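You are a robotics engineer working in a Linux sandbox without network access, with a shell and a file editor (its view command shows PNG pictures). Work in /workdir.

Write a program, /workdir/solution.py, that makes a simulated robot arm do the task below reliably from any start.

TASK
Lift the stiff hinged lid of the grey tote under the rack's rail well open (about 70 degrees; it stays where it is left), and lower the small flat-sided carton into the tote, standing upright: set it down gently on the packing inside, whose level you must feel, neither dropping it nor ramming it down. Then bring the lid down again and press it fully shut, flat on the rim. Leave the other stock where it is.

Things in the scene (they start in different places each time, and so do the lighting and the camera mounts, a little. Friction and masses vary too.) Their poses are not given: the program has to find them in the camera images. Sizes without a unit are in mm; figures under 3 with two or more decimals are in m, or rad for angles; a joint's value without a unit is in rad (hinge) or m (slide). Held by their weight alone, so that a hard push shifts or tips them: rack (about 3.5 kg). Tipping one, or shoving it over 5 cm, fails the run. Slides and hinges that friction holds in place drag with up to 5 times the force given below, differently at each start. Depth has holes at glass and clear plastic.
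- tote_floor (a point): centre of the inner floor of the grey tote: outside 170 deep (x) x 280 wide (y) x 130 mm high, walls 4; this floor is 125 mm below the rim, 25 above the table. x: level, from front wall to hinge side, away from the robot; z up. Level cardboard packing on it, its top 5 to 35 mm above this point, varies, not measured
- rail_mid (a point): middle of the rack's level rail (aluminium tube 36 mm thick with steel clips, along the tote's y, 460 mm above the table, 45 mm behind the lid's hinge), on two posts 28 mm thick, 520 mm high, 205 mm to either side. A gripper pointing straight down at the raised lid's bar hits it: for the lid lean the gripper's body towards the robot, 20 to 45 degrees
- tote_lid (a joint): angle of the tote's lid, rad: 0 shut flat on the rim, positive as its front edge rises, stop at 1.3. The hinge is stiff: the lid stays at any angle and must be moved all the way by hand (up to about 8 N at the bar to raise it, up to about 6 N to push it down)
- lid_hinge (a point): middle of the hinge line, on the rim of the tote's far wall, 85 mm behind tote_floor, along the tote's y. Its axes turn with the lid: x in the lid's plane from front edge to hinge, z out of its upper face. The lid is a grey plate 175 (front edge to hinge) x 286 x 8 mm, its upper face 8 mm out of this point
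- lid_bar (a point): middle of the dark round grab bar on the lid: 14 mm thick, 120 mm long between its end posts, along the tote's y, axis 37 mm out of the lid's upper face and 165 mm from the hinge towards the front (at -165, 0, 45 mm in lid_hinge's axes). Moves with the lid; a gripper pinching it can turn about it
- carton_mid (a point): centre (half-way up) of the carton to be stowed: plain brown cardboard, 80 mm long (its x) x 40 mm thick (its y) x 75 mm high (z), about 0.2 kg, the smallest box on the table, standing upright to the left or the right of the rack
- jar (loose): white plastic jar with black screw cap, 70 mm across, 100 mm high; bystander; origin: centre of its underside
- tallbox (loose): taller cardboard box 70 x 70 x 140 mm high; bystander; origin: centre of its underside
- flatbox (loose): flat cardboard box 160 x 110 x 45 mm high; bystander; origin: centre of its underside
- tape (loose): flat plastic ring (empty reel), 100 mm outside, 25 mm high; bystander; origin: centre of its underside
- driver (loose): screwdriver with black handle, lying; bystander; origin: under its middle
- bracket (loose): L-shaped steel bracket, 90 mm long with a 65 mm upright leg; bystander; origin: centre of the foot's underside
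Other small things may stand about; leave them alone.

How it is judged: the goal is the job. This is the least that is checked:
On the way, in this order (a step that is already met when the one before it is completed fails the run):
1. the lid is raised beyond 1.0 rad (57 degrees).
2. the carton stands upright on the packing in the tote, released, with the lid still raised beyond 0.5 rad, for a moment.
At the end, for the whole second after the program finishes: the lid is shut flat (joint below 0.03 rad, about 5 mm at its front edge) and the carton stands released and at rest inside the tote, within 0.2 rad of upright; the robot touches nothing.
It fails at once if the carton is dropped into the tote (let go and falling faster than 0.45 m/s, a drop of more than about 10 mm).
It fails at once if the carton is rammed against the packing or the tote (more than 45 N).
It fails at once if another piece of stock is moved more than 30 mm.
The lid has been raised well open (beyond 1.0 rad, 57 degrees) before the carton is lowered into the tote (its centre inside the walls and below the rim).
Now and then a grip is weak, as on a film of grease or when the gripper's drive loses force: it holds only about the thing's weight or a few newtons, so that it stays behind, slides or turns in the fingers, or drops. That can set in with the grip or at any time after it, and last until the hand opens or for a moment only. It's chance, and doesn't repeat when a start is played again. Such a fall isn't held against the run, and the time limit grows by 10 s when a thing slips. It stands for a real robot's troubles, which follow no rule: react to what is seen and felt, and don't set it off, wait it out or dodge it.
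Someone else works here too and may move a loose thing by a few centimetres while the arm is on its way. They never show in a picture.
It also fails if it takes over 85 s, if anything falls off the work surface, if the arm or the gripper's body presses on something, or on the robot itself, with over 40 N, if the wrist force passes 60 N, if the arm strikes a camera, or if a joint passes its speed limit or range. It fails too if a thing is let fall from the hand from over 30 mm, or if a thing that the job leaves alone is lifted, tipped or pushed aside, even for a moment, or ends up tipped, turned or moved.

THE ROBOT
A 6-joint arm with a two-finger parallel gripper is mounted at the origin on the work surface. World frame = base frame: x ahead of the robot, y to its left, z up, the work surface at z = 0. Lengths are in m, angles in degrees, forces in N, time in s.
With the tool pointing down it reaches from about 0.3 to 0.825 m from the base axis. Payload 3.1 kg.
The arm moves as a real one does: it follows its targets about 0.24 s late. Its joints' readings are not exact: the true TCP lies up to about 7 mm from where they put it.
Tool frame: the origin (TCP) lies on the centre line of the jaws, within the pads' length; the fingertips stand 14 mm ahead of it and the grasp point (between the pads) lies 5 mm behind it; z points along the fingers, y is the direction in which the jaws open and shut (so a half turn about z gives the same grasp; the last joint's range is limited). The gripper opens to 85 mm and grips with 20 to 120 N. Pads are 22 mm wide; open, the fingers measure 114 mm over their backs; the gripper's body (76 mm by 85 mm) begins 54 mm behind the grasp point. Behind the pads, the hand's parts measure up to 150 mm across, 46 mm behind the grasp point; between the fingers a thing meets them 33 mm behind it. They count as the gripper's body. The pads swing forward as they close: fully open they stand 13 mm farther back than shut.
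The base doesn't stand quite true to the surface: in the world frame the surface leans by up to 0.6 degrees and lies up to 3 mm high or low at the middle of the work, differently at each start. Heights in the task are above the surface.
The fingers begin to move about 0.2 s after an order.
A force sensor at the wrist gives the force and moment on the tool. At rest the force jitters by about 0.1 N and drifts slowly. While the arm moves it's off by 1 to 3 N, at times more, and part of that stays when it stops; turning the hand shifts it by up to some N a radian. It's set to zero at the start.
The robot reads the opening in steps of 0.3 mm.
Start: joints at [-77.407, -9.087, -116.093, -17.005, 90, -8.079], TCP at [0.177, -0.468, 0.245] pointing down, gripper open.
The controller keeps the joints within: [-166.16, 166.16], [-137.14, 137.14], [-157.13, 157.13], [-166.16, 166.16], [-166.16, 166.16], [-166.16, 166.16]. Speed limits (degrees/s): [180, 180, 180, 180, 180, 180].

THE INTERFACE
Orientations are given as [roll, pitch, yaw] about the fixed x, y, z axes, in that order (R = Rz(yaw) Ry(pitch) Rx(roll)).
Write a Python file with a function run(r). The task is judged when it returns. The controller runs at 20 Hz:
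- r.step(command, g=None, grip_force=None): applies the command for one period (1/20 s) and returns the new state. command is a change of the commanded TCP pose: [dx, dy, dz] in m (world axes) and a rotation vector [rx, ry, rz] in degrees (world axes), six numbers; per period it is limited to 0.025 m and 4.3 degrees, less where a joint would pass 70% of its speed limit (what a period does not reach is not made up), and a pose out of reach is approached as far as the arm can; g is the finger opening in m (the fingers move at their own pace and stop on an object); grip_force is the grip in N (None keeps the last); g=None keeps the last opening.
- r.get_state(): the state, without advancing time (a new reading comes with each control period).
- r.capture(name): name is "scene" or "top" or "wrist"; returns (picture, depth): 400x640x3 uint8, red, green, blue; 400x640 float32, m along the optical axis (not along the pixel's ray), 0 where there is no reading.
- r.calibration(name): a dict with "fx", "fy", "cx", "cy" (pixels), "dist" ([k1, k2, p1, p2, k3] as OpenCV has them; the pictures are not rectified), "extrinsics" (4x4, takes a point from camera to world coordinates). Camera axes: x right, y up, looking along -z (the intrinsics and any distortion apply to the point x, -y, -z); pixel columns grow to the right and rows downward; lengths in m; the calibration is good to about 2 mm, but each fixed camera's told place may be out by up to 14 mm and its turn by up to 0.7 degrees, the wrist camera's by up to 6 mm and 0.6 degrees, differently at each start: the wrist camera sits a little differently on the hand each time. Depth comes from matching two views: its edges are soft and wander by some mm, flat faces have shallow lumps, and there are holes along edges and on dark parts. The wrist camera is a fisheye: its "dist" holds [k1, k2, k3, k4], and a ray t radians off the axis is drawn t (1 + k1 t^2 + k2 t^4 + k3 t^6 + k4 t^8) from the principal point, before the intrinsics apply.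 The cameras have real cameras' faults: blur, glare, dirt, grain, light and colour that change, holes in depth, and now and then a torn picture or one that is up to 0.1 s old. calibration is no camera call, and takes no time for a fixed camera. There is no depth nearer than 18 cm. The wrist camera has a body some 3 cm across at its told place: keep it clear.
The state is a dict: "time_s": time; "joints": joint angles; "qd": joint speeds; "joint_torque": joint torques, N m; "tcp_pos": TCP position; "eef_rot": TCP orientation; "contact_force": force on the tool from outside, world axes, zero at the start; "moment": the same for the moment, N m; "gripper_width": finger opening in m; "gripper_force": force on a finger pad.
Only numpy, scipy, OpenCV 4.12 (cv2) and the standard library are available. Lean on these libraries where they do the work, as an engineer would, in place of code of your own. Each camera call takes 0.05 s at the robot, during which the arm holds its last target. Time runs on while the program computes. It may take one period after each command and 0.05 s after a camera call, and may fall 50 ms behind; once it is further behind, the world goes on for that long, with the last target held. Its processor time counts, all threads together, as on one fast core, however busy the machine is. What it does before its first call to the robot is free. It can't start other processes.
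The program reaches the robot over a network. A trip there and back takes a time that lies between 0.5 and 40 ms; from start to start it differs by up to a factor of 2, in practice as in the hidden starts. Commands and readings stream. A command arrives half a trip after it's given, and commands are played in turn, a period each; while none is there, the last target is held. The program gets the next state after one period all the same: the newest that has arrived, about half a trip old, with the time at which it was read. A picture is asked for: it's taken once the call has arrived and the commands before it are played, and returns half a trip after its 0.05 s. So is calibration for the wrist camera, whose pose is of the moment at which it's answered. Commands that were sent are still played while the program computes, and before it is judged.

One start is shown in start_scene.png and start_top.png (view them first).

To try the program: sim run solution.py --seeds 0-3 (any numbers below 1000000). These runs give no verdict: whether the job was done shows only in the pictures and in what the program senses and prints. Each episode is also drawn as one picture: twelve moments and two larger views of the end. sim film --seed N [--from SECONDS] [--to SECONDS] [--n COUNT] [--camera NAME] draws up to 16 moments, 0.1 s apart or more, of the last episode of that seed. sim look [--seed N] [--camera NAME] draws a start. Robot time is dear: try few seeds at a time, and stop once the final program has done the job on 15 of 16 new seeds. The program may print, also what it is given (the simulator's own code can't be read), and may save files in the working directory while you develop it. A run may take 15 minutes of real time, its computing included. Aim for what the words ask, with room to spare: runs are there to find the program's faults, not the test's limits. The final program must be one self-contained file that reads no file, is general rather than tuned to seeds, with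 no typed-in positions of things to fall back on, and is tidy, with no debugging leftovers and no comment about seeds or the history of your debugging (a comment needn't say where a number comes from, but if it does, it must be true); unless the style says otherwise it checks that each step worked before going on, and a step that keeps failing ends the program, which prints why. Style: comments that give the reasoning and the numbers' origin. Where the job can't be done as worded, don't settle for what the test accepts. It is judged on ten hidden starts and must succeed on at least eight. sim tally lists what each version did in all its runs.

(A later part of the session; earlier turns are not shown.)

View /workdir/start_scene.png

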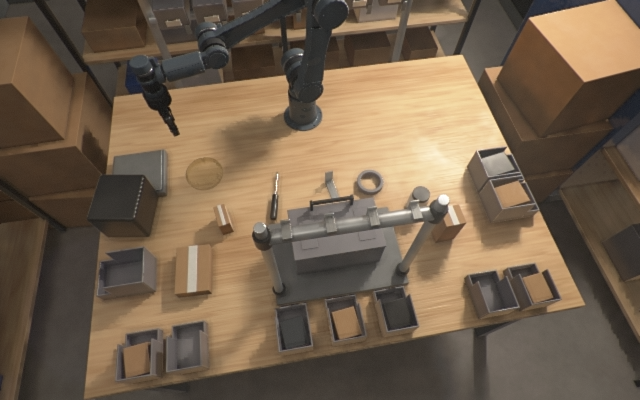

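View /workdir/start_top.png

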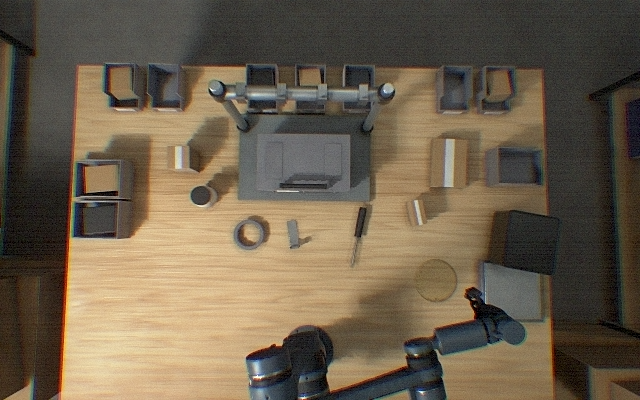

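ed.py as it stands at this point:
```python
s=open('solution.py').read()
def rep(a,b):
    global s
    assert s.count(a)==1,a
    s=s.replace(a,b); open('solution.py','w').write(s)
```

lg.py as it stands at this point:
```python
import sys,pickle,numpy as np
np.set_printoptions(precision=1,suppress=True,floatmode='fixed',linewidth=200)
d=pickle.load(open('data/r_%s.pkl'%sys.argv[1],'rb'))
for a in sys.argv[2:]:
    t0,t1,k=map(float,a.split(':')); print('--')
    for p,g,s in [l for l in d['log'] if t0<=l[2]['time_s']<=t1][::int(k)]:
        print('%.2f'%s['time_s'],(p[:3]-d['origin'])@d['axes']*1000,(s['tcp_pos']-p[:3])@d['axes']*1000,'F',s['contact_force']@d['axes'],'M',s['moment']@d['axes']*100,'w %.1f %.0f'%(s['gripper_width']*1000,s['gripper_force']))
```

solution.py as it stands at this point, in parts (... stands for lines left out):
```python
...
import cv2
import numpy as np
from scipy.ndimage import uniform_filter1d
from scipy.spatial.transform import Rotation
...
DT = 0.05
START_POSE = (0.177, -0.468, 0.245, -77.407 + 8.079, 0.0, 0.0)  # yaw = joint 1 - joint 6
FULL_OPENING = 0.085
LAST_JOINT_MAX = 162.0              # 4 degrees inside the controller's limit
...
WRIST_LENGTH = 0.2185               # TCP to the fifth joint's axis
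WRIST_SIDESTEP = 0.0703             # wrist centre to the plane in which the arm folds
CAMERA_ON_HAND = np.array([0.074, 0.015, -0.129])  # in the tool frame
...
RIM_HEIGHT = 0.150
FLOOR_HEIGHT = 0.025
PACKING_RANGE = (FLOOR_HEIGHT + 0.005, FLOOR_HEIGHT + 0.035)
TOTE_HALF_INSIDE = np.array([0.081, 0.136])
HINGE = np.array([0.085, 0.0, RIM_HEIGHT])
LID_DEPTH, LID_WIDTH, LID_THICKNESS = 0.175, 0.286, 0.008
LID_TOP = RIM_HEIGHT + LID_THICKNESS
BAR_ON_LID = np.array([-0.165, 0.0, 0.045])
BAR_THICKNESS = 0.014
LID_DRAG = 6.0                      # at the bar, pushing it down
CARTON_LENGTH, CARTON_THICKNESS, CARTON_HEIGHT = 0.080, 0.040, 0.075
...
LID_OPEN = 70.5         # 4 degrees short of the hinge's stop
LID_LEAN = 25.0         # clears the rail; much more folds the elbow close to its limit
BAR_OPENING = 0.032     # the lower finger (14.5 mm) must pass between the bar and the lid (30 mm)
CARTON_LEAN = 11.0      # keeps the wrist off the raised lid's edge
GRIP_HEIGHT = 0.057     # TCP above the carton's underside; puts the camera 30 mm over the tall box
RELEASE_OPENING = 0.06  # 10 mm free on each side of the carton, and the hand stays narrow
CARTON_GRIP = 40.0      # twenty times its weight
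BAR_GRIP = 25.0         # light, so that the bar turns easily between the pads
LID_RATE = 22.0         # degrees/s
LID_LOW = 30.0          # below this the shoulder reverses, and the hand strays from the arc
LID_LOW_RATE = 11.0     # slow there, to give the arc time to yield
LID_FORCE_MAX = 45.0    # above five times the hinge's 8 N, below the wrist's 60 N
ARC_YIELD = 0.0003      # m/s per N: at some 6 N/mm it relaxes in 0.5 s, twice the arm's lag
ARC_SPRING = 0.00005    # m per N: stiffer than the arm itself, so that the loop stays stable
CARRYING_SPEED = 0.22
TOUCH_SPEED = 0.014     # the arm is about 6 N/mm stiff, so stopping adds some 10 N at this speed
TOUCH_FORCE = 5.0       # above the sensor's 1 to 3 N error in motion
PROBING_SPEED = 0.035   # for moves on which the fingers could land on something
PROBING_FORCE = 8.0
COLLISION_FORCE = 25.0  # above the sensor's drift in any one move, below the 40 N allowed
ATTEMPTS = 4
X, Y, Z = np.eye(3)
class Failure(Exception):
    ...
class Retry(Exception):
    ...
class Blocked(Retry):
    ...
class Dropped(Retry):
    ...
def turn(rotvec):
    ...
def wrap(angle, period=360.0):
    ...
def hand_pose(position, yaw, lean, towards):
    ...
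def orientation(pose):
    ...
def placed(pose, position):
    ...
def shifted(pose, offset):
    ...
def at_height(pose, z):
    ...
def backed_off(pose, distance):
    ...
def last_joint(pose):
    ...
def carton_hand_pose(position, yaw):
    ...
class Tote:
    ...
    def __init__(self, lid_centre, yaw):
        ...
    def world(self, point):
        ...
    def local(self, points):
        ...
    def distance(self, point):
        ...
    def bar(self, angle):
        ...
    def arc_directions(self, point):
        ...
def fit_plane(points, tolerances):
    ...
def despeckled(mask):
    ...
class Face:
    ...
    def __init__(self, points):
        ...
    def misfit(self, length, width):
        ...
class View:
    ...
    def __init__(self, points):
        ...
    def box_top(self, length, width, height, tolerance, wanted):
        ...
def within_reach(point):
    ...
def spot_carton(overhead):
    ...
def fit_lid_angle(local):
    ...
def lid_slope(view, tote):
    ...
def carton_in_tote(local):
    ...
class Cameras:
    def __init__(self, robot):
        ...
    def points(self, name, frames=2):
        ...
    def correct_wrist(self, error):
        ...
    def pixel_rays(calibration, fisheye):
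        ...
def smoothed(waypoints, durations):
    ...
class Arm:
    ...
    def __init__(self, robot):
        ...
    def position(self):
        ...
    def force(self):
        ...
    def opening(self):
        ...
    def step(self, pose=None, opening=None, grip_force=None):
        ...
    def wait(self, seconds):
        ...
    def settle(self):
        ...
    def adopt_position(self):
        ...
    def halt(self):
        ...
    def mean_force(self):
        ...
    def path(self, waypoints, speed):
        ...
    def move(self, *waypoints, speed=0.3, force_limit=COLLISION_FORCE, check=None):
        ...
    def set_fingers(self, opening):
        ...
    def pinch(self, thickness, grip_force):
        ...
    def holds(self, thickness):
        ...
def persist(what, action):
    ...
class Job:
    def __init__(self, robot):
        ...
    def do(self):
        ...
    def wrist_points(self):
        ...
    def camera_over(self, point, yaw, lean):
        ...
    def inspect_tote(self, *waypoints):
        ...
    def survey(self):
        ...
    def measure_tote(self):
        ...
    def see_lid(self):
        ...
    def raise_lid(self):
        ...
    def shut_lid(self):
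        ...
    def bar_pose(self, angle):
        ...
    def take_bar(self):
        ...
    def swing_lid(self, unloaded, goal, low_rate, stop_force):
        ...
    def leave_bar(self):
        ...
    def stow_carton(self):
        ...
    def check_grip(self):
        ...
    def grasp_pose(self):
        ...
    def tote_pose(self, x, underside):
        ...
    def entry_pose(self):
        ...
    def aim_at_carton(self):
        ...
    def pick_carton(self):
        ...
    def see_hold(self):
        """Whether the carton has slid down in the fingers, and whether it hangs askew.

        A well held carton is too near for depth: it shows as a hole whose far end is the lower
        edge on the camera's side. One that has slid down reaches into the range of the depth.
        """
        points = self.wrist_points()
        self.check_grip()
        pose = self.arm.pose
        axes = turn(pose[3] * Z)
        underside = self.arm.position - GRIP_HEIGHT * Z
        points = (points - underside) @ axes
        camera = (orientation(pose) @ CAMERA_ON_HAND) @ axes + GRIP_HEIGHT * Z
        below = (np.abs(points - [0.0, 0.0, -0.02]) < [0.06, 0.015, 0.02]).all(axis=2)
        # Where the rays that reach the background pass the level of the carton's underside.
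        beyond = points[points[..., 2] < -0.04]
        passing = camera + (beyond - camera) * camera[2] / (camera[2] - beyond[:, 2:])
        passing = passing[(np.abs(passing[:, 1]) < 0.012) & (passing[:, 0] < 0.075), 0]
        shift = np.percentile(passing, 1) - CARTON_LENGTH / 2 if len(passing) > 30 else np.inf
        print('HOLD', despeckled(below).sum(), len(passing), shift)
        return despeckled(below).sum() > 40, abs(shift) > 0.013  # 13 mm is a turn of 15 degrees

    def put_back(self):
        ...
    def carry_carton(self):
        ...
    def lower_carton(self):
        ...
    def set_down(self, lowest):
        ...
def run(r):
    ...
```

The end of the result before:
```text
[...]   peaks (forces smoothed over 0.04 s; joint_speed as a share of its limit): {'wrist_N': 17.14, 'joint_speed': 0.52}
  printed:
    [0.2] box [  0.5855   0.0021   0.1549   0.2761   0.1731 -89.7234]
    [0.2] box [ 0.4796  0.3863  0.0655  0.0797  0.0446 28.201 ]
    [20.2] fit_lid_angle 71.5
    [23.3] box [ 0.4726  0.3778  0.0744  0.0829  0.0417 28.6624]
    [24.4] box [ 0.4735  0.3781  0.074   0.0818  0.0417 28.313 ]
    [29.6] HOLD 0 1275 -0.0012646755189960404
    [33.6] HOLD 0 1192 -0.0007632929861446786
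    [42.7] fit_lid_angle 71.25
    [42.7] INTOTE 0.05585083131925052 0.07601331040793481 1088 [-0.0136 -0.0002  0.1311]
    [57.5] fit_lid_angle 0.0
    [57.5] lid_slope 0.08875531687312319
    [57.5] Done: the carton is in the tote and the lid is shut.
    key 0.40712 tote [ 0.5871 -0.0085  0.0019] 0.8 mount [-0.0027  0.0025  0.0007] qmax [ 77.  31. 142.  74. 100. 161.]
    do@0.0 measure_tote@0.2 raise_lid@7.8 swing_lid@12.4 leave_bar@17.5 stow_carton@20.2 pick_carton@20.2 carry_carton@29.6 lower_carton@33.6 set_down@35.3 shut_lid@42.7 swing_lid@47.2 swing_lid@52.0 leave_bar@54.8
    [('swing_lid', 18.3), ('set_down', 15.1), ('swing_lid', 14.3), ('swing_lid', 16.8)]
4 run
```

```bash
cd /workdir; sed -i "/print('HOLD'/d;/print('INTOTE'/d" solution.py; python3 - <<'E'
from ed import rep
rep("        shift = np.percentile(passing, 1) - CARTON_LENGTH / 2 if len(passing) > 30 else np.inf\n","        # If glare hides the background, it is left to the force guard on the way down.\n        shift = np.percentile(passing, 1) - CARTON_LENGTH / 2 if len(passing) > 30 else 0.0\n")
import pickle
from solution import *
np.set_printoptions(precision=1,suppress=True)
for k in ('0.43022','0.40712','0.41227'):
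  d=pickle.load(open('data/r_%s.pkl'%k,'rb'))
  class R:
    def calibration(s,n): return s.c[1]
    def capture(s,n): return s.c[2]
  r=R(); C=Cameras(r); C.mount_error=d['mount']; P=[]
  for c in d['caps']:
    if 19.5<c[3]['time_s']<26: r.c=c; p=C.points('wrist')[::2,::2].reshape(-1,3); P.append(p[p[:,2]>.095])
  from scipy.spatial import cKDTree
  P=np.vstack(P); T=cKDTree(P); t1=dict(d['marks'])['shut_lid']
  L=[l[2] for l in d['log'] if 21<l[2]['time_s']<t1]; Rs=Rotation.from_euler('xyz',[s['eef_rot'] for s in L],degrees=True); p=np.array([s['tcp_pos'] for s in L])
  for n,o in [('cam',CAMERA_ON_HAND),('kn+',[0,.055,-.06]),('kn-',[0,-.055,-.06]),('ax10',[0,0,-.1]),('ax15',[0,0,-.15]),('ax22',[0,0,-.22])]:
    D=T.query(p+Rs.apply(o),k=3)[0][:,2]; print(k,n,round(D.min()*1e3),L[D.argmin()]['time_s'])
  r.c=d['caps'][-1]; v=View(C.points('wrist')); q=(v.points-d['origin'])@d['axes']; m=(np.abs(v.height-LID_TOP)<.006)&(np.abs(q[...,:2])<[.12,.17]).all(2); f=Face(q[m&(despeckled(m)>0)]); print('lid at end',f.centre*1e3,f.yaw)
E
awk 'length>100' solution.py; cat solution.py
```

```text
0.43022 cam 54 42.2167
0.43022 kn+ 39 34.3167
0.43022 kn- 39 42.2667
0.43022 ax10 67 34.9167
0.43022 ax15 67 35.9167
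0.43022 ax22 75 42.2167
lid at end [ -4.4   0.8 157.1] -89.86626781523228
0.40712 cam 78 40.2667
0.40712 kn+ 42 33.9667
0.40712 kn- 45 40.3167
0.40712 ax10 68 34.7167
0.40712 ax15 68 35.5667
0.40712 ax22 77 40.2667
lid at end [ -4.4   0.3 157.1] -89.680882781744
0.41227 cam 80 49.7167
0.41227 kn+ 58 49.7667
0.41227 kn- 60 50.6667
0.41227 ax10 69 44.2167
0.41227 ax15 70 45.1667
0.41227 ax22 82 49.7167
lid at end [ -4.6   0.2 157. ] 89.75275421142578
    swept = (np.abs(points[:, 1]) < 0.05) & (radius > 0.11) & (radius < 0.19) & (points[:, 2] > 0.002)
        flat = undistort(pixels, matrix, np.asarray(calibration["dist"], float)).reshape(400, 640, 2)
"""Open the tote's lid, stand the small carton on the packing inside, and shut the lid.

The overhead camera finds things roughly, the wrist camera measures them from close by (in the
arm's own, slightly wrong, coordinates), and every contact is made by feel.

Units are m, degrees, N and s. Tote coordinates have their origin on the table under the tote's
centre, x towards the hinge and z up. A hand pose is [x, y, z, yaw, tilt_x, tilt_y]: the tool
points down with its camera side towards `yaw` and is then tilted by that rotation vector.
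The yaw is not wrapped, so a path never turns the last joint the wrong way round.
"""
import cv2
import numpy as np
from scipy.ndimage import uniform_filter1d
from scipy.spatial.transform import Rotation

# The robot, from its description.
DT = 0.05
START_POSE = (0.177, -0.468, 0.245, -77.407 + 8.079, 0.0, 0.0)  # yaw = joint 1 - joint 6
FULL_OPENING = 0.085
LAST_JOINT_MAX = 162.0              # 4 degrees inside the controller's limit
# The robot, from its joint readings and its wrist camera's calibration.
WRIST_LENGTH = 0.2185               # TCP to the fifth joint's axis
WRIST_SIDESTEP = 0.0703             # wrist centre to the plane in which the arm folds
CAMERA_ON_HAND = np.array([0.074, 0.015, -0.129])  # in the tool frame

# The things, from the task's description.
RIM_HEIGHT = 0.150
FLOOR_HEIGHT = 0.025
PACKING_RANGE = (FLOOR_HEIGHT + 0.005, FLOOR_HEIGHT + 0.035)
TOTE_HALF_INSIDE = np.array([0.081, 0.136])
HINGE = np.array([0.085, 0.0, RIM_HEIGHT])
LID_DEPTH, LID_WIDTH, LID_THICKNESS = 0.175, 0.286, 0.008
LID_TOP = RIM_HEIGHT + LID_THICKNESS
BAR_ON_LID = np.array([-0.165, 0.0, 0.045])
BAR_THICKNESS = 0.014
LID_DRAG = 6.0                      # at the bar, pushing it down
CARTON_LENGTH, CARTON_THICKNESS, CARTON_HEIGHT = 0.080, 0.040, 0.075

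# Choices.
LID_OPEN = 70.5         # 4 degrees short of the hinge's stop
LID_LEAN = 25.0         # clears the rail; much more folds the elbow close to its limit
BAR_OPENING = 0.032     # the lower finger (14.5 mm) must pass between the bar and the lid (30 mm)
CARTON_LEAN = 11.0      # keeps the wrist off the raised lid's edge
GRIP_HEIGHT = 0.057     # TCP above the carton's underside; puts the camera 30 mm over the tall box
RELEASE_OPENING = 0.06  # 10 mm free on each side of the carton, and the hand stays narrow
CARTON_GRIP = 40.0      # twenty times its weight
BAR_GRIP = 25.0         # light, so that the bar turns easily between the pads
LID_RATE = 22.0         # degrees/s
LID_LOW = 30.0          # below this the shoulder reverses, and the hand strays from the arc
LID_LOW_RATE = 11.0     # slow there, to give the arc time to yield
LID_FORCE_MAX = 45.0    # above five times the hinge's 8 N, below the wrist's 60 N
ARC_YIELD = 0.0003      # m/s per N: at some 6 N/mm it relaxes in 0.5 s, twice the arm's lag
ARC_SPRING = 0.00005    # m per N: stiffer than the arm itself, so that the loop stays stable
CARRYING_SPEED = 0.22
TOUCH_SPEED = 0.014     # the arm is about 6 N/mm stiff, so stopping adds some 10 N at this speed
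TOUCH_FORCE = 5.0       # above the sensor's 1 to 3 N error in motion
PROBING_SPEED = 0.035   # for moves on which the fingers could land on something
PROBING_FORCE = 8.0
COLLISION_FORCE = 25.0  # above the sensor's drift in any one move, below the 40 N allowed
ATTEMPTS = 4

X, Y, Z = np.eye(3)


class Failure(Exception):
    """The job cannot go on."""


class Retry(Exception):
    """A step did not work, but may if it is tried again."""


class Blocked(Retry):
    """A move met something."""


class Dropped(Retry):
    """The carton has left the fingers."""


# ---------------------------------------------------------------------------------- geometry

def turn(rotvec):
    return Rotation.from_rotvec(rotvec, degrees=True).as_matrix()


def wrap(angle, period=360.0):
    return (angle + period / 2) % period - period / 2


def hand_pose(position, yaw, lean, towards):
    """The hand at `position`, its body leaning by `lean` towards the compass angle `towards`."""
    return np.r_[position, yaw, lean * (turn(towards * Z) @ Y)[:2]]


def orientation(pose):
    return turn([pose[4], pose[5], 0.0]) @ turn(pose[3] * Z) @ np.diag([1.0, -1.0, -1.0])


def placed(pose, position):
    return np.r_[position, pose[3:]]


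def shifted(pose, offset):
    return placed(pose, pose[:3] + offset)


def at_height(pose, z):
    return placed(pose, [pose[0], pose[1], z])


def backed_off(pose, distance):
    return shifted(pose, -distance * orientation(pose)[:, 2])


def last_joint(pose):
    """The last joint's angle at this pose, unwrapped like the pose's yaw."""
    tool_x, _, tool_z = orientation(pose).T
    wrist = pose[:3] - WRIST_LENGTH * tool_z
    base = np.degrees(np.arctan2(wrist[1], wrist[0])
                      - np.arcsin(WRIST_SIDESTEP / np.hypot(wrist[0], wrist[1])))
    fifth_axis = np.cross(tool_z, turn(base * Z) @ Y)
    angle = np.degrees(np.arctan2(np.cross(fifth_axis, tool_x) @ tool_z, fifth_axis @ tool_x))
    without_tilt = base - pose[3]
    return without_tilt + wrap(angle - without_tilt)


def carton_hand_pose(position, yaw):
    """The pose that holds the carton upright, as near to `yaw` as the last joint allows.

    The hand leans about the jaws' axis towards its camera. With the yaw near +-180 both the
    lean and the camera are on the robot's side, away from the raised lid.
    """
    while True:
        pose = hand_pose(position, yaw, CARTON_LEAN, yaw)
        joint = last_joint(pose)
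        if abs(joint) <= LAST_JOINT_MAX:
            return pose
        yaw += np.sign(joint) * (abs(joint) - LAST_JOINT_MAX + 0.2)


class Tote:
    """Where the tote stands."""

    def __init__(self, lid_centre, yaw):
        self.yaw = yaw
        self.axes = turn(yaw * Z)
        self.origin = lid_centre - self.axes @ [HINGE[0] - LID_DEPTH / 2, 0.0, LID_TOP]

    def world(self, point):
        return self.origin + self.axes @ point

    def local(self, points):
        return (points - self.origin) @ self.axes

    def distance(self, point):
        """How far a point lies outside the opening, seen from above."""
        return np.linalg.norm(np.maximum(np.abs(self.local(point)[:2]) - TOTE_HALF_INSIDE, 0.0))

    def bar(self, angle):
        return self.world(HINGE + turn(angle * Y) @ BAR_ON_LID)

    def arc_directions(self, point):
        """Unit vectors at a point of the lid: away from the hinge, and its way on opening."""
        radial = self.axes @ ((self.local(point) - HINGE) * [1, 0, 1])
        radial /= np.linalg.norm(radial)
        return radial, np.cross(self.axes @ Y, radial)


# ---------------------------------------------------------------------------------- seeing

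def fit_plane(points, tolerances):
    """Fit z = a x + b y + c, leaving out the points beyond ever tighter tolerances."""
    terms = np.c_[points[:, :2], np.ones(len(points))]
    plane = np.array([0.0, 0.0, np.median(points[:, 2])])
    for tolerance in tolerances:
        near = np.abs(terms @ plane - points[:, 2]) < tolerance
        plane = np.linalg.lstsq(terms[near], points[near, 2], rcond=None)[0]
    return plane


def despeckled(mask):
    kernel = np.ones((3, 3), np.uint8)
    filled = cv2.morphologyEx(np.uint8(mask), cv2.MORPH_CLOSE, kernel)
    return cv2.morphologyEx(filled, cv2.MORPH_OPEN, kernel)


class Face:
    """The level rectangle round some pixels' points; `yaw` is the direction of its length."""

    def __init__(self, points):
        _, (first, second), angle = cv2.minAreaRect(np.float32(1000 * points[:, :2]))
        self.yaw = wrap(angle if first > second else angle + 90, 180)
        axes = turn(self.yaw * Z)
        low, high = np.percentile(points @ axes, [0.3, 99.7], axis=0)  # drops stray edge pixels
        size = (high - low)[:2]
        pixel = np.sqrt(size.prod() / len(points))
        self.length, self.width = size + 2 * pixel  # depth loses about a pixel along each edge
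        self.centre = axes @ np.r_[(low + high)[:2] / 2, np.median(points[:, 2])]

    def misfit(self, length, width):
        return np.hypot(self.length - length, self.width - width)


class View:
    """A depth picture as world points (NaN in holes) and their heights above the table."""

    def __init__(self, points):
        self.points = points
        sample = points[::4, ::4].reshape(-1, 3)
        sample = sample[np.abs(sample[:, 2]) < 0.03]
        if len(sample) < 100:
            raise Retry("the picture does not show the table")
        self.table = fit_plane(sample, (0.015, 0.008, 0.005, 0.005))
        self.height = points[..., 2] - points[..., :2] @ self.table[:2] - self.table[2]

    def box_top(self, length, width, height, tolerance, wanted):
        """The top that best fits a box of this size, of those whose centre is `wanted`, or None.

        Everything that rises to within 15 mm of the height is outlined as a whole, so the side
        of a taller thing cannot pass for a top.
        """
        mask = (self.height > height - 0.015) & (self.height < height + 0.05)
        count, labels, stats, _ = cv2.connectedComponentsWithStats(despeckled(mask))
        best = None
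        for label in range(1, count):
            col, row, cols, rows, _ = stats[label]
            window = np.s_[row:row + rows, col:col + cols]
            inside = (labels[window] == label) & mask[window]
            if inside.sum() < 80:
                continue
            heights = self.height[window][inside]
            level = np.percentile(heights, 60)
            face = Face(self.points[window][inside][heights > level - 0.010])
            misfit = np.hypot(face.misfit(length, width), 2 * (level - height))
            if misfit < tolerance and wanted(face.centre):
                best, tolerance = face, misfit
        return best


def within_reach(point):
    return 0.3 < np.hypot(point[0], point[1]) < 0.825


def spot_carton(overhead):
    carton = overhead.box_top(CARTON_LENGTH, CARTON_THICKNESS, CARTON_HEIGHT, 0.022, within_reach)
    if carton is None:
        raise Retry("no upright carton shows within reach")
    return carton


def fit_lid_angle(local):
    """The angle at which the lid's plate and bar cover most of these points (tote coordinates)."""
    points = local[::2, ::2].reshape(-1, 3) - HINGE
    radius = np.hypot(points[:, 0], points[:, 2])
    # A slice between the bar's posts, through the space that the lid's outer part sweeps.
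    swept = (np.abs(points[:, 1]) < 0.05) & (radius > 0.11) & (radius < 0.19) & (points[:, 2] > 0.002)
    if swept.sum() < 20:
        raise Retry("the lid does not show in the wrist picture")
    x, _, z = points[swept].T
    angles = np.arange(0.0, 75.0, 0.25)
    cos, sin = np.cos(np.radians(angles))[:, None], np.sin(np.radians(angles))[:, None]
    along, out = x * cos - z * sin, x * sin + z * cos
    off_plate = np.maximum(np.abs(out - LID_THICKNESS / 2) - LID_THICKNESS / 2, 0.0)
    off_bar = np.hypot(along - BAR_ON_LID[0], out - BAR_ON_LID[2]) - BAR_THICKNESS / 2
    score = np.exp(-(off_plate / 0.004) ** 2) + np.exp(-(off_bar / 0.004) ** 2)
    return angles[score.sum(axis=1).argmax()]


def lid_slope(view, tote):
    """The nearly shut lid's angle to the table; in one picture the camera's own tilt cancels."""
    on_lid = (np.abs(tote.local(view.points) - LID_TOP * Z) < [0.07, 0.12, 0.02]).all(axis=2)
    if on_lid.sum() < 500:
        raise Retry("the lid does not show on the rim")
    plane = fit_plane(view.points[on_lid], (0.012, 0.005, 0.003))
    return np.degrees((view.table - plane)[:2] @ tote.axes[:2, 0])


def carton_in_tote(local):
    """Whether these points (tote coordinates) show the carton standing on the packing."""
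    inside = (np.abs(local[..., :2]) < TOTE_HALF_INSIDE - 0.012).all(axis=2)
    inside &= local[..., 2] < RIM_HEIGHT - 0.005
    if inside.sum() < 500:
        raise Failure("the inside of the tote cannot be seen")
    packing = np.percentile(local[inside, 2], 30)
    raised = inside & (local[..., 2] > packing + 0.03)
    raised &= despeckled(raised) > 0
    if raised.sum() < 100:
        return False
    height = np.percentile(local[raised, 2], 80) - packing
    if abs(height - CARTON_HEIGHT) > 0.004:  # on its end it would be 5 mm higher
        raise Failure("the carton has fallen over in the tote")
    return True


class Cameras:
    def __init__(self, robot):
        self.robot = robot
        self.rays = {}
        self.mount_error = np.zeros(3)  # of the wrist camera, in its own axes

    def points(self, name, frames=2):
        """World points for each pixel, from the mean of the frames, where they agree."""
        calibration = self.robot.calibration(name)
        if name not in self.rays:
            self.rays[name] = self.pixel_rays(calibration, fisheye=name == "wrist")
        depths = np.array([self.robot.capture(name)[1] for _ in range(frames)])
        depth = depths.sum(0) / np.maximum((depths > 0).sum(0), 1)
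        depth[(depth == 0) | (depths.max(0) > 1.015 * depth)] = np.nan
        mount = np.asarray(calibration["extrinsics"])
        place = mount[:3, 3] - (mount[:3, :3] @ self.mount_error if name == "wrist" else 0.0)
        return (self.rays[name] * depth[..., None]) @ mount[:3, :3].T + place

    def correct_wrist(self, error):
        """Take out an error that the wrist camera shows, in world axes, at the present pose."""
        mount = np.asarray(self.robot.calibration("wrist")["extrinsics"])
        self.mount_error += mount[:3, :3].T @ error

    @staticmethod
    def pixel_rays(calibration, fisheye):
        matrix = np.array([[calibration["fx"], 0.0, calibration["cx"]],
                           [0.0, calibration["fy"], calibration["cy"]], [0.0, 0.0, 1.0]])
        pixels = np.dstack(np.meshgrid(np.arange(640.0), np.arange(400.0))).reshape(-1, 1, 2)
        undistort = cv2.fisheye.undistortPoints if fisheye else cv2.undistortPoints
        flat = undistort(pixels, matrix, np.asarray(calibration["dist"], float)).reshape(400, 640, 2)
        flat[np.abs(flat).max(axis=2) > 2.0] = np.nan  # depth along the axis fails far off it
        return np.dstack([flat[..., 0], -flat[..., 1], -np.ones((400, 640))])


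# ---------------------------------------------------------------------------------- moving
< truncated lines 354-487 >
    def wrist_points(self):
        self.arm.settle()
        return self.cameras.points("wrist")

    def camera_over(self, point, yaw, lean):
        """The hand pose that has the camera, not the fingers, in line with a point of the tote."""
        pose = hand_pose(self.tote.world(point), self.tote.yaw + yaw, lean, self.tote.yaw + 180)
        return shifted(pose, -orientation(pose) @ (CAMERA_ON_HAND * [1, 1, 0]))

    def inspect_tote(self, *waypoints):
        """Look at the lid and into the tote, from beyond the camera's blind 18 cm."""
        self.arm.move(*waypoints, self.camera_over([-0.09, 0.0, 0.38], 90 * self.sense, LID_LEAN),
                      speed=0.2)
        points = self.wrist_points()
        self.lid_angle = fit_lid_angle(self.tote.local(points))
        return points

    # -- finding things

    def survey(self):
        view = View(self.cameras.points("top", frames=3))
        lid = view.box_top(LID_WIDTH, LID_DEPTH, LID_TOP, 0.05, within_reach)
        if lid is None:
            raise Retry("no lid shows from overhead")
        self.tote = Tote(lid.centre, wrap(lid.yaw + 90, 180))
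        self.carton = spot_carton(view)
        self.sense = np.copysign(1.0, self.tote.local(self.carton.centre)[1])

    def measure_tote(self):
        """Look at the lid twice, a half turn apart: the camera's mounting error changes sign."""
        arm = self.arm
        lids = []
        for yaw in (-90 * self.sense, 90 * self.sense):
            # From here the whole lid lies in the depth's field and clear of the fingers' shadow.
            pose = self.camera_over([-0.045, -0.015 * np.sign(yaw), 0.35], yaw, 10.0)
            arm.move(at_height(arm.pose, pose[2]), pose)
            lids.append(persist("seeing the lid", self.see_lid))
        arm.adopt_position()
        error = (lids[1].centre - lids[0].centre) / 2
        if np.linalg.norm(error) > 0.015:  # 6 mm and 0.6 degrees cannot make this much
            raise Retry("the two views of the lid disagree")
        self.cameras.correct_wrist(error)
        yaw = np.mean([wrap(lid.yaw + 90, 180) for lid in lids])
        self.tote = Tote(lids[1].centre - error, yaw)

    def see_lid(self):
        """The shut lid's top. All pixels at its height count, as glare can cut it into pieces."""
        view = View(self.wrist_points())
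        # The lid's half sizes, and 35 mm for the overhead camera's error; the posts lie outside.
        bounds = np.array([LID_DEPTH, LID_WIDTH]) / 2 + 0.035
        mask = (np.abs(self.tote.local(view.points)[..., :2]) < bounds).all(axis=2)
        mask &= np.abs(view.height - LID_TOP) < 0.006
        points = view.points[mask & (despeckled(mask) > 0)]
        lid = Face(points) if len(points) > 2000 else None
        if lid is None or lid.misfit(LID_WIDTH, LID_DEPTH) > 0.014:
            self.arm.move(shifted(self.arm.pose, self.tote.axes @ [-0.01, 0.0, 0.025]))
            raise Retry("its outline is not whole")
        return lid

    # -- the lid

    def raise_lid(self):
        try:
            unloaded = self.take_bar()
            self.swing_lid(unloaded, LID_OPEN, LID_LOW_RATE, LID_FORCE_MAX)
        finally:
            self.leave_bar()
        if self.lid_angle < LID_OPEN - 4:  # any lower, and it hangs in the carton's way
            raise Retry(f"the lid stands at only {self.lid_angle:.0f} degrees")

    def shut_lid(self):
        """Swing the lid nearly shut, then creep on until the rim adds 8 N to the hinge's drag."""
        try:
            unloaded = self.take_bar()
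            drag = self.swing_lid(unloaded, min(4.0, self.lid_angle), LID_LOW_RATE, LID_FORCE_MAX)
            self.swing_lid(unloaded, -4.0, 3.0, min(max(drag, LID_DRAG) + 8.0, LID_FORCE_MAX))
            self.arm.wait(0.2)
        finally:
            points = self.leave_bar()
        slope = lid_slope(View(points), self.tote) if self.lid_angle < 5 else self.lid_angle
        if slope > 0.9:  # half of the 0.03 rad that counts as shut
            raise Retry(f"the lid is still open by {slope:.1f} degrees")

    def bar_pose(self, angle):
        pose = hand_pose(self.tote.bar(angle), self.tote.yaw + 90 * self.sense,
                         LID_LEAN, self.tote.yaw + 180)
        return backed_off(pose, -0.002)  # the bar then lies 16 mm in from the fingertips

    def take_bar(self):
        """Pinch the bar; returns the force reading just before, as the zero for this lean."""
        arm = self.arm
        pose = self.bar_pose(self.lid_angle)
        arm.step(opening=BAR_OPENING)
        arm.move(backed_off(pose, 0.06), backed_off(pose, 0.035), speed=0.2)
        arm.settle()
        arm.move(pose, speed=PROBING_SPEED, force_limit=PROBING_FORCE)
        arm.settle()
        unloaded = arm.mean_force()
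        arm.pinch(BAR_THICKNESS, BAR_GRIP)
        return unloaded

    def swing_lid(self, unloaded, goal, low_rate, stop_force):
        """Carry the bar round the hinge to `goal`, or until the lid resists with `stop_force`.

        The hand keeps its lean and the bar turns between the pads. The arc's radius gives way to
        the radial force, so that an error in the hinge's place does not drag the rack.
        `low_rate` is the pace below LID_LOW. Returns the median force with which the lid resisted.
        """
        arm = self.arm
        start = self.lid_angle
        offset = arm.pose[:3] - self.bar_pose(start)[:3]
        angles = np.array([start, np.median([start, LID_LOW, goal]), goal, goal])
        rates = np.where(angles[1:] + angles[:-1] < 2 * LID_LOW, low_rate, LID_RATE)
        durations = np.abs(np.diff(angles)) / rates + [0.0, 0.0, 0.2]  # the arm catches up at last
        resistance = []
        for angle in smoothed(angles[:, None], durations)[:, 0]:
            if not arm.holds(BAR_THICKNESS):
                raise Retry("the bar is not between the pads")
            self.lid_angle = angle
            radial, tangent = self.tote.arc_directions(arm.position)
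            force = arm.force - unloaded
            resistance.append(-np.sign(goal - start) * (force @ tangent))
            if resistance[-1] > stop_force or np.linalg.norm(force) > LID_FORCE_MAX:
                arm.halt()
                break
            pull = radial * (force @ radial)
            offset += pull * ARC_YIELD * DT
            arm.step(shifted(self.bar_pose(angle), offset + pull * ARC_SPRING))
        return np.median(resistance)

    def leave_bar(self):
        self.arm.set_fingers(BAR_OPENING)
        return self.inspect_tote(backed_off(self.arm.pose, 0.06))

    # -- the carton

    def stow_carton(self):
        arm = self.arm
        if self.carton is None:
            self.carton = persist("looking for the carton", lambda: spot_carton(
                View(self.cameras.points("top", frames=3))))
        persist("picking the carton up", self.pick_carton)
        try:
            self.carry_carton()
            self.lower_carton()
        except Dropped as trouble:
            print(trouble)
        self.carton = None
        arm.step(opening=RELEASE_OPENING)
        way_out = self.entry_pose()
        if self.tote.distance(arm.pose[:3]) > 0:
            way_out = at_height(arm.pose, way_out[2])
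        if not carton_in_tote(self.tote.local(self.inspect_tote(way_out))):
            raise Retry("it is not in the tote")

    def check_grip(self):
        if self.arm.opening < CARTON_THICKNESS - 0.006:
            raise Dropped("the carton has slipped from the fingers")

    def grasp_pose(self):
        """Square to the carton, since jaws that close askew wedge it crooked.

        Where the last joint cannot bring the camera to the robot's side, the hand takes the
        carton half a turn round and turns on the way. That choice is kept, so that noise in the
        carton's yaw cannot swing the hand to and fro.
        """
        position = self.carton.centre + (GRIP_HEIGHT - CARTON_HEIGHT) * Z
        yaw = self.carton.yaw + 180 * self.sense
        pose = carton_hand_pose(position, yaw)
        self.half_turned |= abs(pose[3] - yaw) > 1
        return carton_hand_pose(position, self.carton.yaw) if self.half_turned else pose

    def tote_pose(self, x, underside):
        """The hand pose that holds the carton at this x and height of its underside in the tote."""
        pose = carton_hand_pose(self.tote.origin, self.tote.yaw + 180 * self.sense)
        return placed(pose, self.tote.world([x, 0.0, underside + GRIP_HEIGHT]))

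    def entry_pose(self):
        """Midway between the front wall (x = -81 mm) and the raised lid's edge (x = 25 mm).

        The carton clears the rim even if it has slid the 32 mm down to the fingertips.
        """
        return self.tote_pose(-0.028, RIM_HEIGHT + 0.043)

    def aim_at_carton(self):
        """Hover over the carton until it shows where it was last seen: it may have been moved."""
        arm = self.arm
        hover = 0.125 * Z  # its top is then just beyond the camera's blind 18 cm
        for _ in range(ATTEMPTS + 1):
            pose = shifted(self.grasp_pose(), hover)
            if np.linalg.norm(pose[:2] - arm.pose[:2]) > 0.1:  # come in above the other stock
                arm.move(shifted(pose, 0.08 * Z), pose)
            else:
                arm.move(at_height(arm.pose, pose[2]), pose)
            before = self.carton.centre
            seen = View(self.wrist_points()).box_top(
                CARTON_LENGTH, CARTON_THICKNESS, CARTON_HEIGHT, 0.012,
                lambda centre: np.linalg.norm(centre - before) < 0.15)
            if seen is None:
                hover = hover + [-0.02, 0.0, 0.025]  # glare falls elsewhere from another place
                continue
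            self.carton = seen
            yaw_error = abs(self.grasp_pose()[3] - pose[3])
            if np.linalg.norm(seen.centre - before) < 0.005 and yaw_error < 10:
                return
        raise Failure("the carton does not show standing upright under the hand")

    def pick_carton(self):
        arm = self.arm
        if arm.holds(CARTON_THICKNESS) and arm.state["gripper_force"] > 5:
            raise Failure("the way is blocked with the carton in the hand")
        arm.step(opening=FULL_OPENING)
        self.aim_at_carton()
        if self.tote.distance(self.carton.centre) < 0.085:  # the open hand is 150 mm across
            raise Failure("the carton stands too close to the tote for the hand")
        grasp = self.grasp_pose()
        arm.move(shifted(grasp, 0.032 * Z), speed=0.2)  # the open fingertips are 10 mm above it
        arm.settle()
        arm.move(grasp, speed=PROBING_SPEED, force_limit=PROBING_FORCE)
        arm.wait(0.15)
        arm.pinch(CARTON_THICKNESS, CARTON_GRIP)
        if not arm.holds(CARTON_THICKNESS):
            arm.set_fingers(FULL_OPENING)
            raise Retry("the jaws did not close on its flat sides")
        arm.move(shifted(grasp, 0.06 * Z), speed=0.12, check=self.check_grip)
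        slid, turned = self.see_hold()
        if slid or turned:
            self.put_back()

    def see_hold(self):
        """Whether the carton has slid down in the fingers, and whether it hangs askew.

        A well held carton is too near for depth: it shows as a hole whose far end is the lower
        edge on the camera's side. One that has slid down reaches into the range of the depth.
        """
        points = self.wrist_points()
        self.check_grip()
        pose = self.arm.pose
        axes = turn(pose[3] * Z)
        underside = self.arm.position - GRIP_HEIGHT * Z
        points = (points - underside) @ axes
        camera = (orientation(pose) @ CAMERA_ON_HAND) @ axes + GRIP_HEIGHT * Z
        below = (np.abs(points - [0.0, 0.0, -0.02]) < [0.06, 0.015, 0.02]).all(axis=2)
        # Where the rays that reach the background pass the level of the carton's underside.
        beyond = points[points[..., 2] < -0.04]
        passing = camera + (beyond - camera) * camera[2] / (camera[2] - beyond[:, 2:])
        passing = passing[(np.abs(passing[:, 1]) < 0.012) & (passing[:, 0] < 0.075), 0]
        # If glare hides the background, it is left to the force guard on the way down.
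        shift = np.percentile(passing, 1) - CARTON_LENGTH / 2 if len(passing) > 30 else 0.0
        return despeckled(below).sum() > 40, abs(shift) > 0.013  # 13 mm is a turn of 15 degrees

    def put_back(self):
        """Stand a badly held carton where it came from, to grip it afresh."""
        grasp = self.grasp_pose()
        self.arm.move(at_height(grasp, self.arm.pose[2]), shifted(grasp, 0.04 * Z),
                      speed=CARRYING_SPEED, check=self.check_grip)
        self.set_down(shifted(grasp, -0.012 * Z))
        raise Retry("the carton had shifted in the fingers")

    def carry_carton(self):
        arm = self.arm
        entry = self.entry_pose()
        side = np.sign(self.tote.local(arm.position)[1])
        before_lid = shifted(entry, self.tote.axes @ [-0.02, 0.13 * side, 0.0])
        arm.move(at_height(arm.pose, entry[2]), before_lid, entry,
                 speed=CARRYING_SPEED, check=self.check_grip)
        _, turned = self.see_hold()  # one that has only slid just meets the packing sooner
        if turned:
            self.put_back()

    def lower_carton(self):
        """Go down aslant, away from the front wall as the hand passes under the lid's edge.

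        The slow part starts above where a carton held by its very top meets the highest packing.
        """
        try:
            self.arm.move(self.tote_pose(-0.012, PACKING_RANGE[1] + 0.036), speed=0.07,
                          force_limit=PROBING_FORCE, check=self.check_grip)
        except Blocked:
            self.arm.move(self.entry_pose(), speed=CARRYING_SPEED, check=self.check_grip)
            self.put_back()
        self.set_down(self.tote_pose(-0.008, PACKING_RANGE[0] - 0.012))

    def set_down(self, lowest):
        """Creep down until the carton is felt to stand, and only then let go."""
        arm = self.arm
        arm.settle()
        hanging = arm.mean_force()[2]
        speed = TOUCH_SPEED
        support = 0.0
        while support < TOUCH_FORCE - 1 and arm.pose[2] > lowest[2] + 1e-4:
            for pose in arm.path([lowest], speed):
                arm.step(pose)
                self.check_grip()
                if arm.force[2] - hanging > TOUCH_FORCE:
                    arm.halt()
                    speed = TOUCH_SPEED / 2
                    break
            arm.wait(0.15)
            support = arm.mean_force()[2] - hanging  # a real contact outlasts the motion
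        # In a weak grip the fingers slide down a standing carton, and only its 2 N weight goes.
        if support < 1.2:
            raise Failure("nothing is felt under the carton")
        arm.set_fingers(RELEASE_OPENING)


def run(r):
    try:
        Job(r).do()
        print("Done: the carton is in the tote and the lid is shut.")
    except Failure as reason:
        print(f"Stopped: {reason}.")
```

```bash
cd /workdir; python3 - <<'E'
from ed import rep
rep("    swept = (np.abs(points[:, 1]) < 0.05) & (radius > 0.11) & (radius < 0.19) & (points[:, 2] > 0.002)\n","    swept = (np.abs(points[:, 1]) < 0.05) & (points[:, 2] > 0.002)\n    swept &= (radius > 0.11) & (radius < 0.19)\n")
rep('''float)).reshape(400, 640, 2)
''','''float))
        flat = flat.reshape(400, 640, 2)
''')
E
sim run solution.py --seeds 100-107
```

```text
seed 100: ran (57.61 s, 0.06 s of it while the program computed)
  peaks (forces smoothed over 0.04 s; joint_speed as a share of its limit): {'wrist_N': 17.17, 'joint_speed': 0.48}
  printed:
    Done: the carton is in the tote and the lid is shut.
seed 101: ran (60.24 s, 0.06 s of it while the program computed)
  peaks (forces smoothed over 0.04 s; joint_speed as a share of its limit): {'wrist_N': 17.59, 'joint_speed': 0.52}
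  printed:
    Done: the carton is in the tote and the lid is shut.
seed 102: ran (58.19 s, 0.05 s of it while the program computed)
  peaks (forces smoothed over 0.04 s; joint_speed as a share of its limit): {'wrist_N': 17.77, 'joint_speed': 0.48}; upsets: ['carton was moved 26 mm at 22.0 s']
  printed:
    Done: the carton is in the tote and the lid is shut.
seed 103: ran (59.19 s, 0.06 s of it while the program computed)
  peaks (forces smoothed over 0.04 s; joint_speed as a share of its limit): {'wrist_N': 16.72, 'joint_speed': 0.48}; upsets: ['carton was moved 18 mm at 22.0 s']
  printed:
    Done: the carton is in the tote and the lid is shut.
seed 104: ran (58.78 s)
  peaks (forces smoothed over 0.04 s; joint_speed as a share of its limit): {'wrist_N': 16.87, 'joint_speed': 0.49}
  printed:
    Done: the carton is in the tote and the lid is shut.
seed 105: ran (59.43 s)
  peaks (forces smoothed over 0.04 s; joint_speed as a share of its limit): {'wrist_N': 18.78, 'joint_speed': 0.48}; upsets: ['carton was moved 29 mm at 22.4 s']
  printed:
    Done: the carton is in the tote and the lid is shut.
seed 106: ran (58.44 s, 0.05 s of it while the program computed)
  peaks (forces smoothed over 0.04 s; joint_speed as a share of its limit): {'wrist_N': 18.86, 'joint_speed': 0.48}
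  printed:
    Done: the carton is in the tote and the lid is shut.
seed 107: ran (58.53 s)
  peaks (forces smoothed over 0.04 s; joint_speed as a share of its limit): {'wrist_N': 17.17, 'joint_speed': 0.48}
  printed:
    Done: the carton is in the tote and the lid is shut.
seed 100 drawn, picture: /workdir/pics/film_37_100.png
seed 101 drawn, picture: /workdir/pics/film_37_101.png
seed 102 drawn, picture: /workdir/pics/film_37_102.png
seed 103 drawn, picture: /workdir/pics/film_37_103.png
seed 104 drawn, picture: /workdir/pics/film_37_104.png
seed 105 drawn, picture: /workdir/pics/film_37_105.png
seed 106 drawn, picture: /workdir/pics/film_37_106.png
seed 107 drawn, picture: /workdir/pics/film_37_107.png
8 run
```

```bash
cd /workdir; sim run solution.py --seeds 108-115 | grep -v drawn; python3 -c "
import cv2,numpy as np,glob
I=[cv2.imread(glob.glob('pics/film_*_%d.png'%s)[0])[770:1030,680:1130] for s in range(100,116)]
cv2.imwrite('o.png',np.vstack([np.hstack(I[i:i+4]) for i in (0,4,8,12)]))"; sim tally
```

View /workdir/o.png

```text
seed 108: ran (58.43 s)
  peaks (forces smoothed over 0.04 s; joint_speed as a share of its limit): {'wrist_N': 15.4, 'joint_speed': 0.48}; upsets: ['carton was moved 27 mm at 21.9 s']
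  printed:
    Done: the carton is in the tote and the lid is shut.
seed 109: ran (59.4 s)
  peaks (forces smoothed over 0.04 s; joint_speed as a share of its limit): {'wrist_N': 17.07, 'joint_speed': 0.48}
  printed:
    Done: the carton is in the tote and the lid is shut.
seed 110: ran (60.58 s, 0.05 s of it while the program computed)
  peaks (forces smoothed over 0.04 s; joint_speed as a share of its limit): {'wrist_N': 18.29, 'joint_speed': 0.48}
  printed:
    Done: the carton is in the tote and the lid is shut.
seed 111: ran (59.89 s)
  peaks (forces smoothed over 0.04 s; joint_speed as a share of its limit): {'wrist_N': 17.89, 'joint_speed': 0.52}
  printed:
    Done: the carton is in the tote and the lid is shut.
seed 112: ran (58.63 s)
  peaks (forces smoothed over 0.04 s; joint_speed as a share of its limit): {'wrist_N': 17.5, 'joint_speed': 0.48}
  printed:
    Done: the carton is in the tote and the lid is shut.
seed 113: ran (58.63 s)
  peaks (forces smoothed over 0.04 s; joint_speed as a share of its limit): {'wrist_N': 17.87, 'joint_speed': 0.48}
  printed:
    Done: the carton is in the tote and the lid is shut.
seed 114: ran (63.33 s)
  peaks (forces smoothed over 0.04 s; joint_speed as a share of its limit): {'wrist_N': 16.34, 'joint_speed': 0.48}
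  printed:
    Done: the carton is in the tote and the lid is shut.
seed 115: ran (58.24 s)
  peaks (forces smoothed over 0.04 s; joint_speed as a share of its limit): {'wrist_N': 17.92, 'joint_speed': 0.48}
  printed:
    Done: the carton is in the tote and the lid is shut.
8 run
version 1, grab.py: 2 runs, on seeds 0-1; peak wrist force 0 N, highest fall 0 mm, largest shift of a thing to be left alone 0 mm
version 2, t1.py: 2 runs, on seeds 0-1; peak wrist force 2 N, highest fall 0 mm, largest shift of a thing to be left alone 0 mm
version 3, dev.py: 1 runs, on seeds 0; peak wrist force 21 N, highest fall 0 mm, largest shift of a thing to be left alone 0 mm
version 4, dev.py: 4 runs, on seeds 1-4; peak wrist force 27 N, highest fall 0 mm, largest shift of a thing to be left alone 0 mm
version 5, dev.py: 4 runs, on seeds 4-7; peak wrist force 19 N, highest fall 0 mm, largest shift of a thing to be left alone 0 mm
version 6, dev.py: 4 runs, on seeds 0-3; peak wrist force 19 N, highest fall 167 mm, largest shift of a thing to be left alone 2 mm
version 7, dev.py: 8 runs, on seeds 8-15; peak wrist force 18 N, highest fall 0 mm, largest shift of a thing to be left alone 0 mm
version 8, dev.py: 4 runs, on seeds 0-1,9,12; peak wrist force 18 N, highest fall 6 mm, largest shift of a thing to be left alone 0 mm
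version 9, solution.py as it stands: 16 runs, on seeds 100-115; peak wrist force 19 N, highest fall 0 mm, largest shift of a thing to be left alone 0 mm
```

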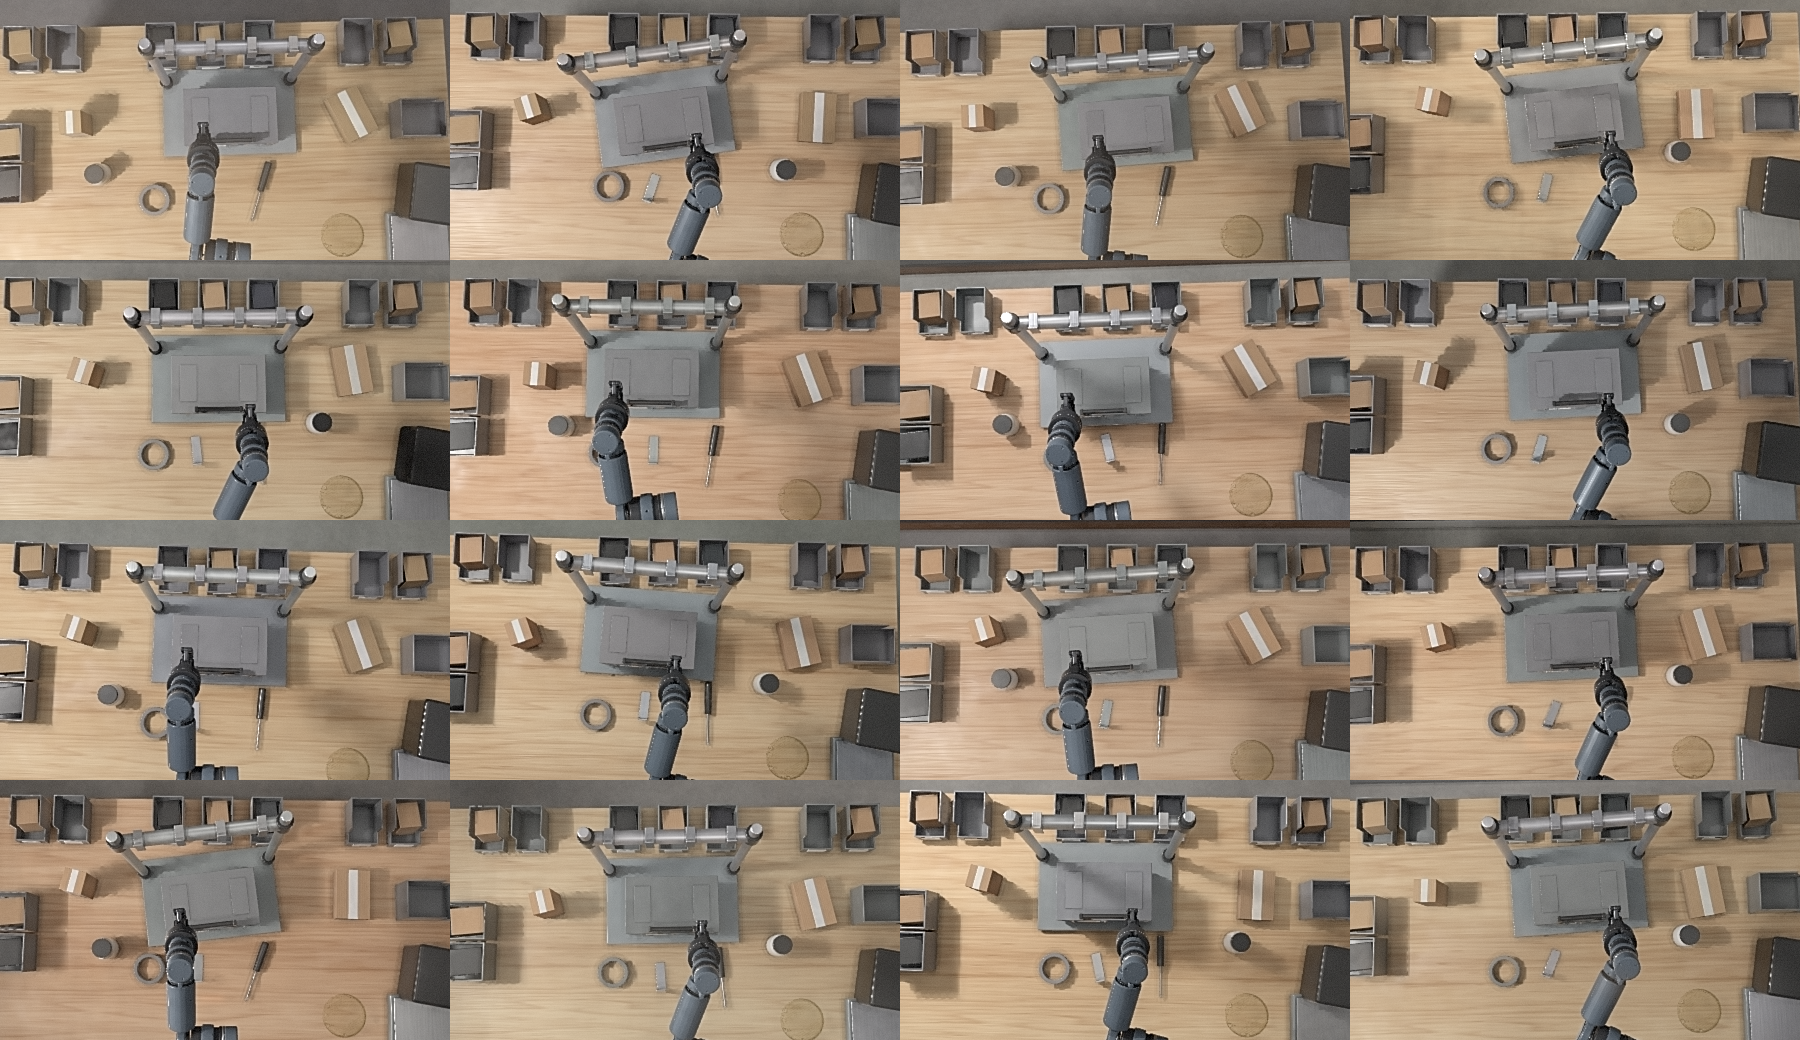

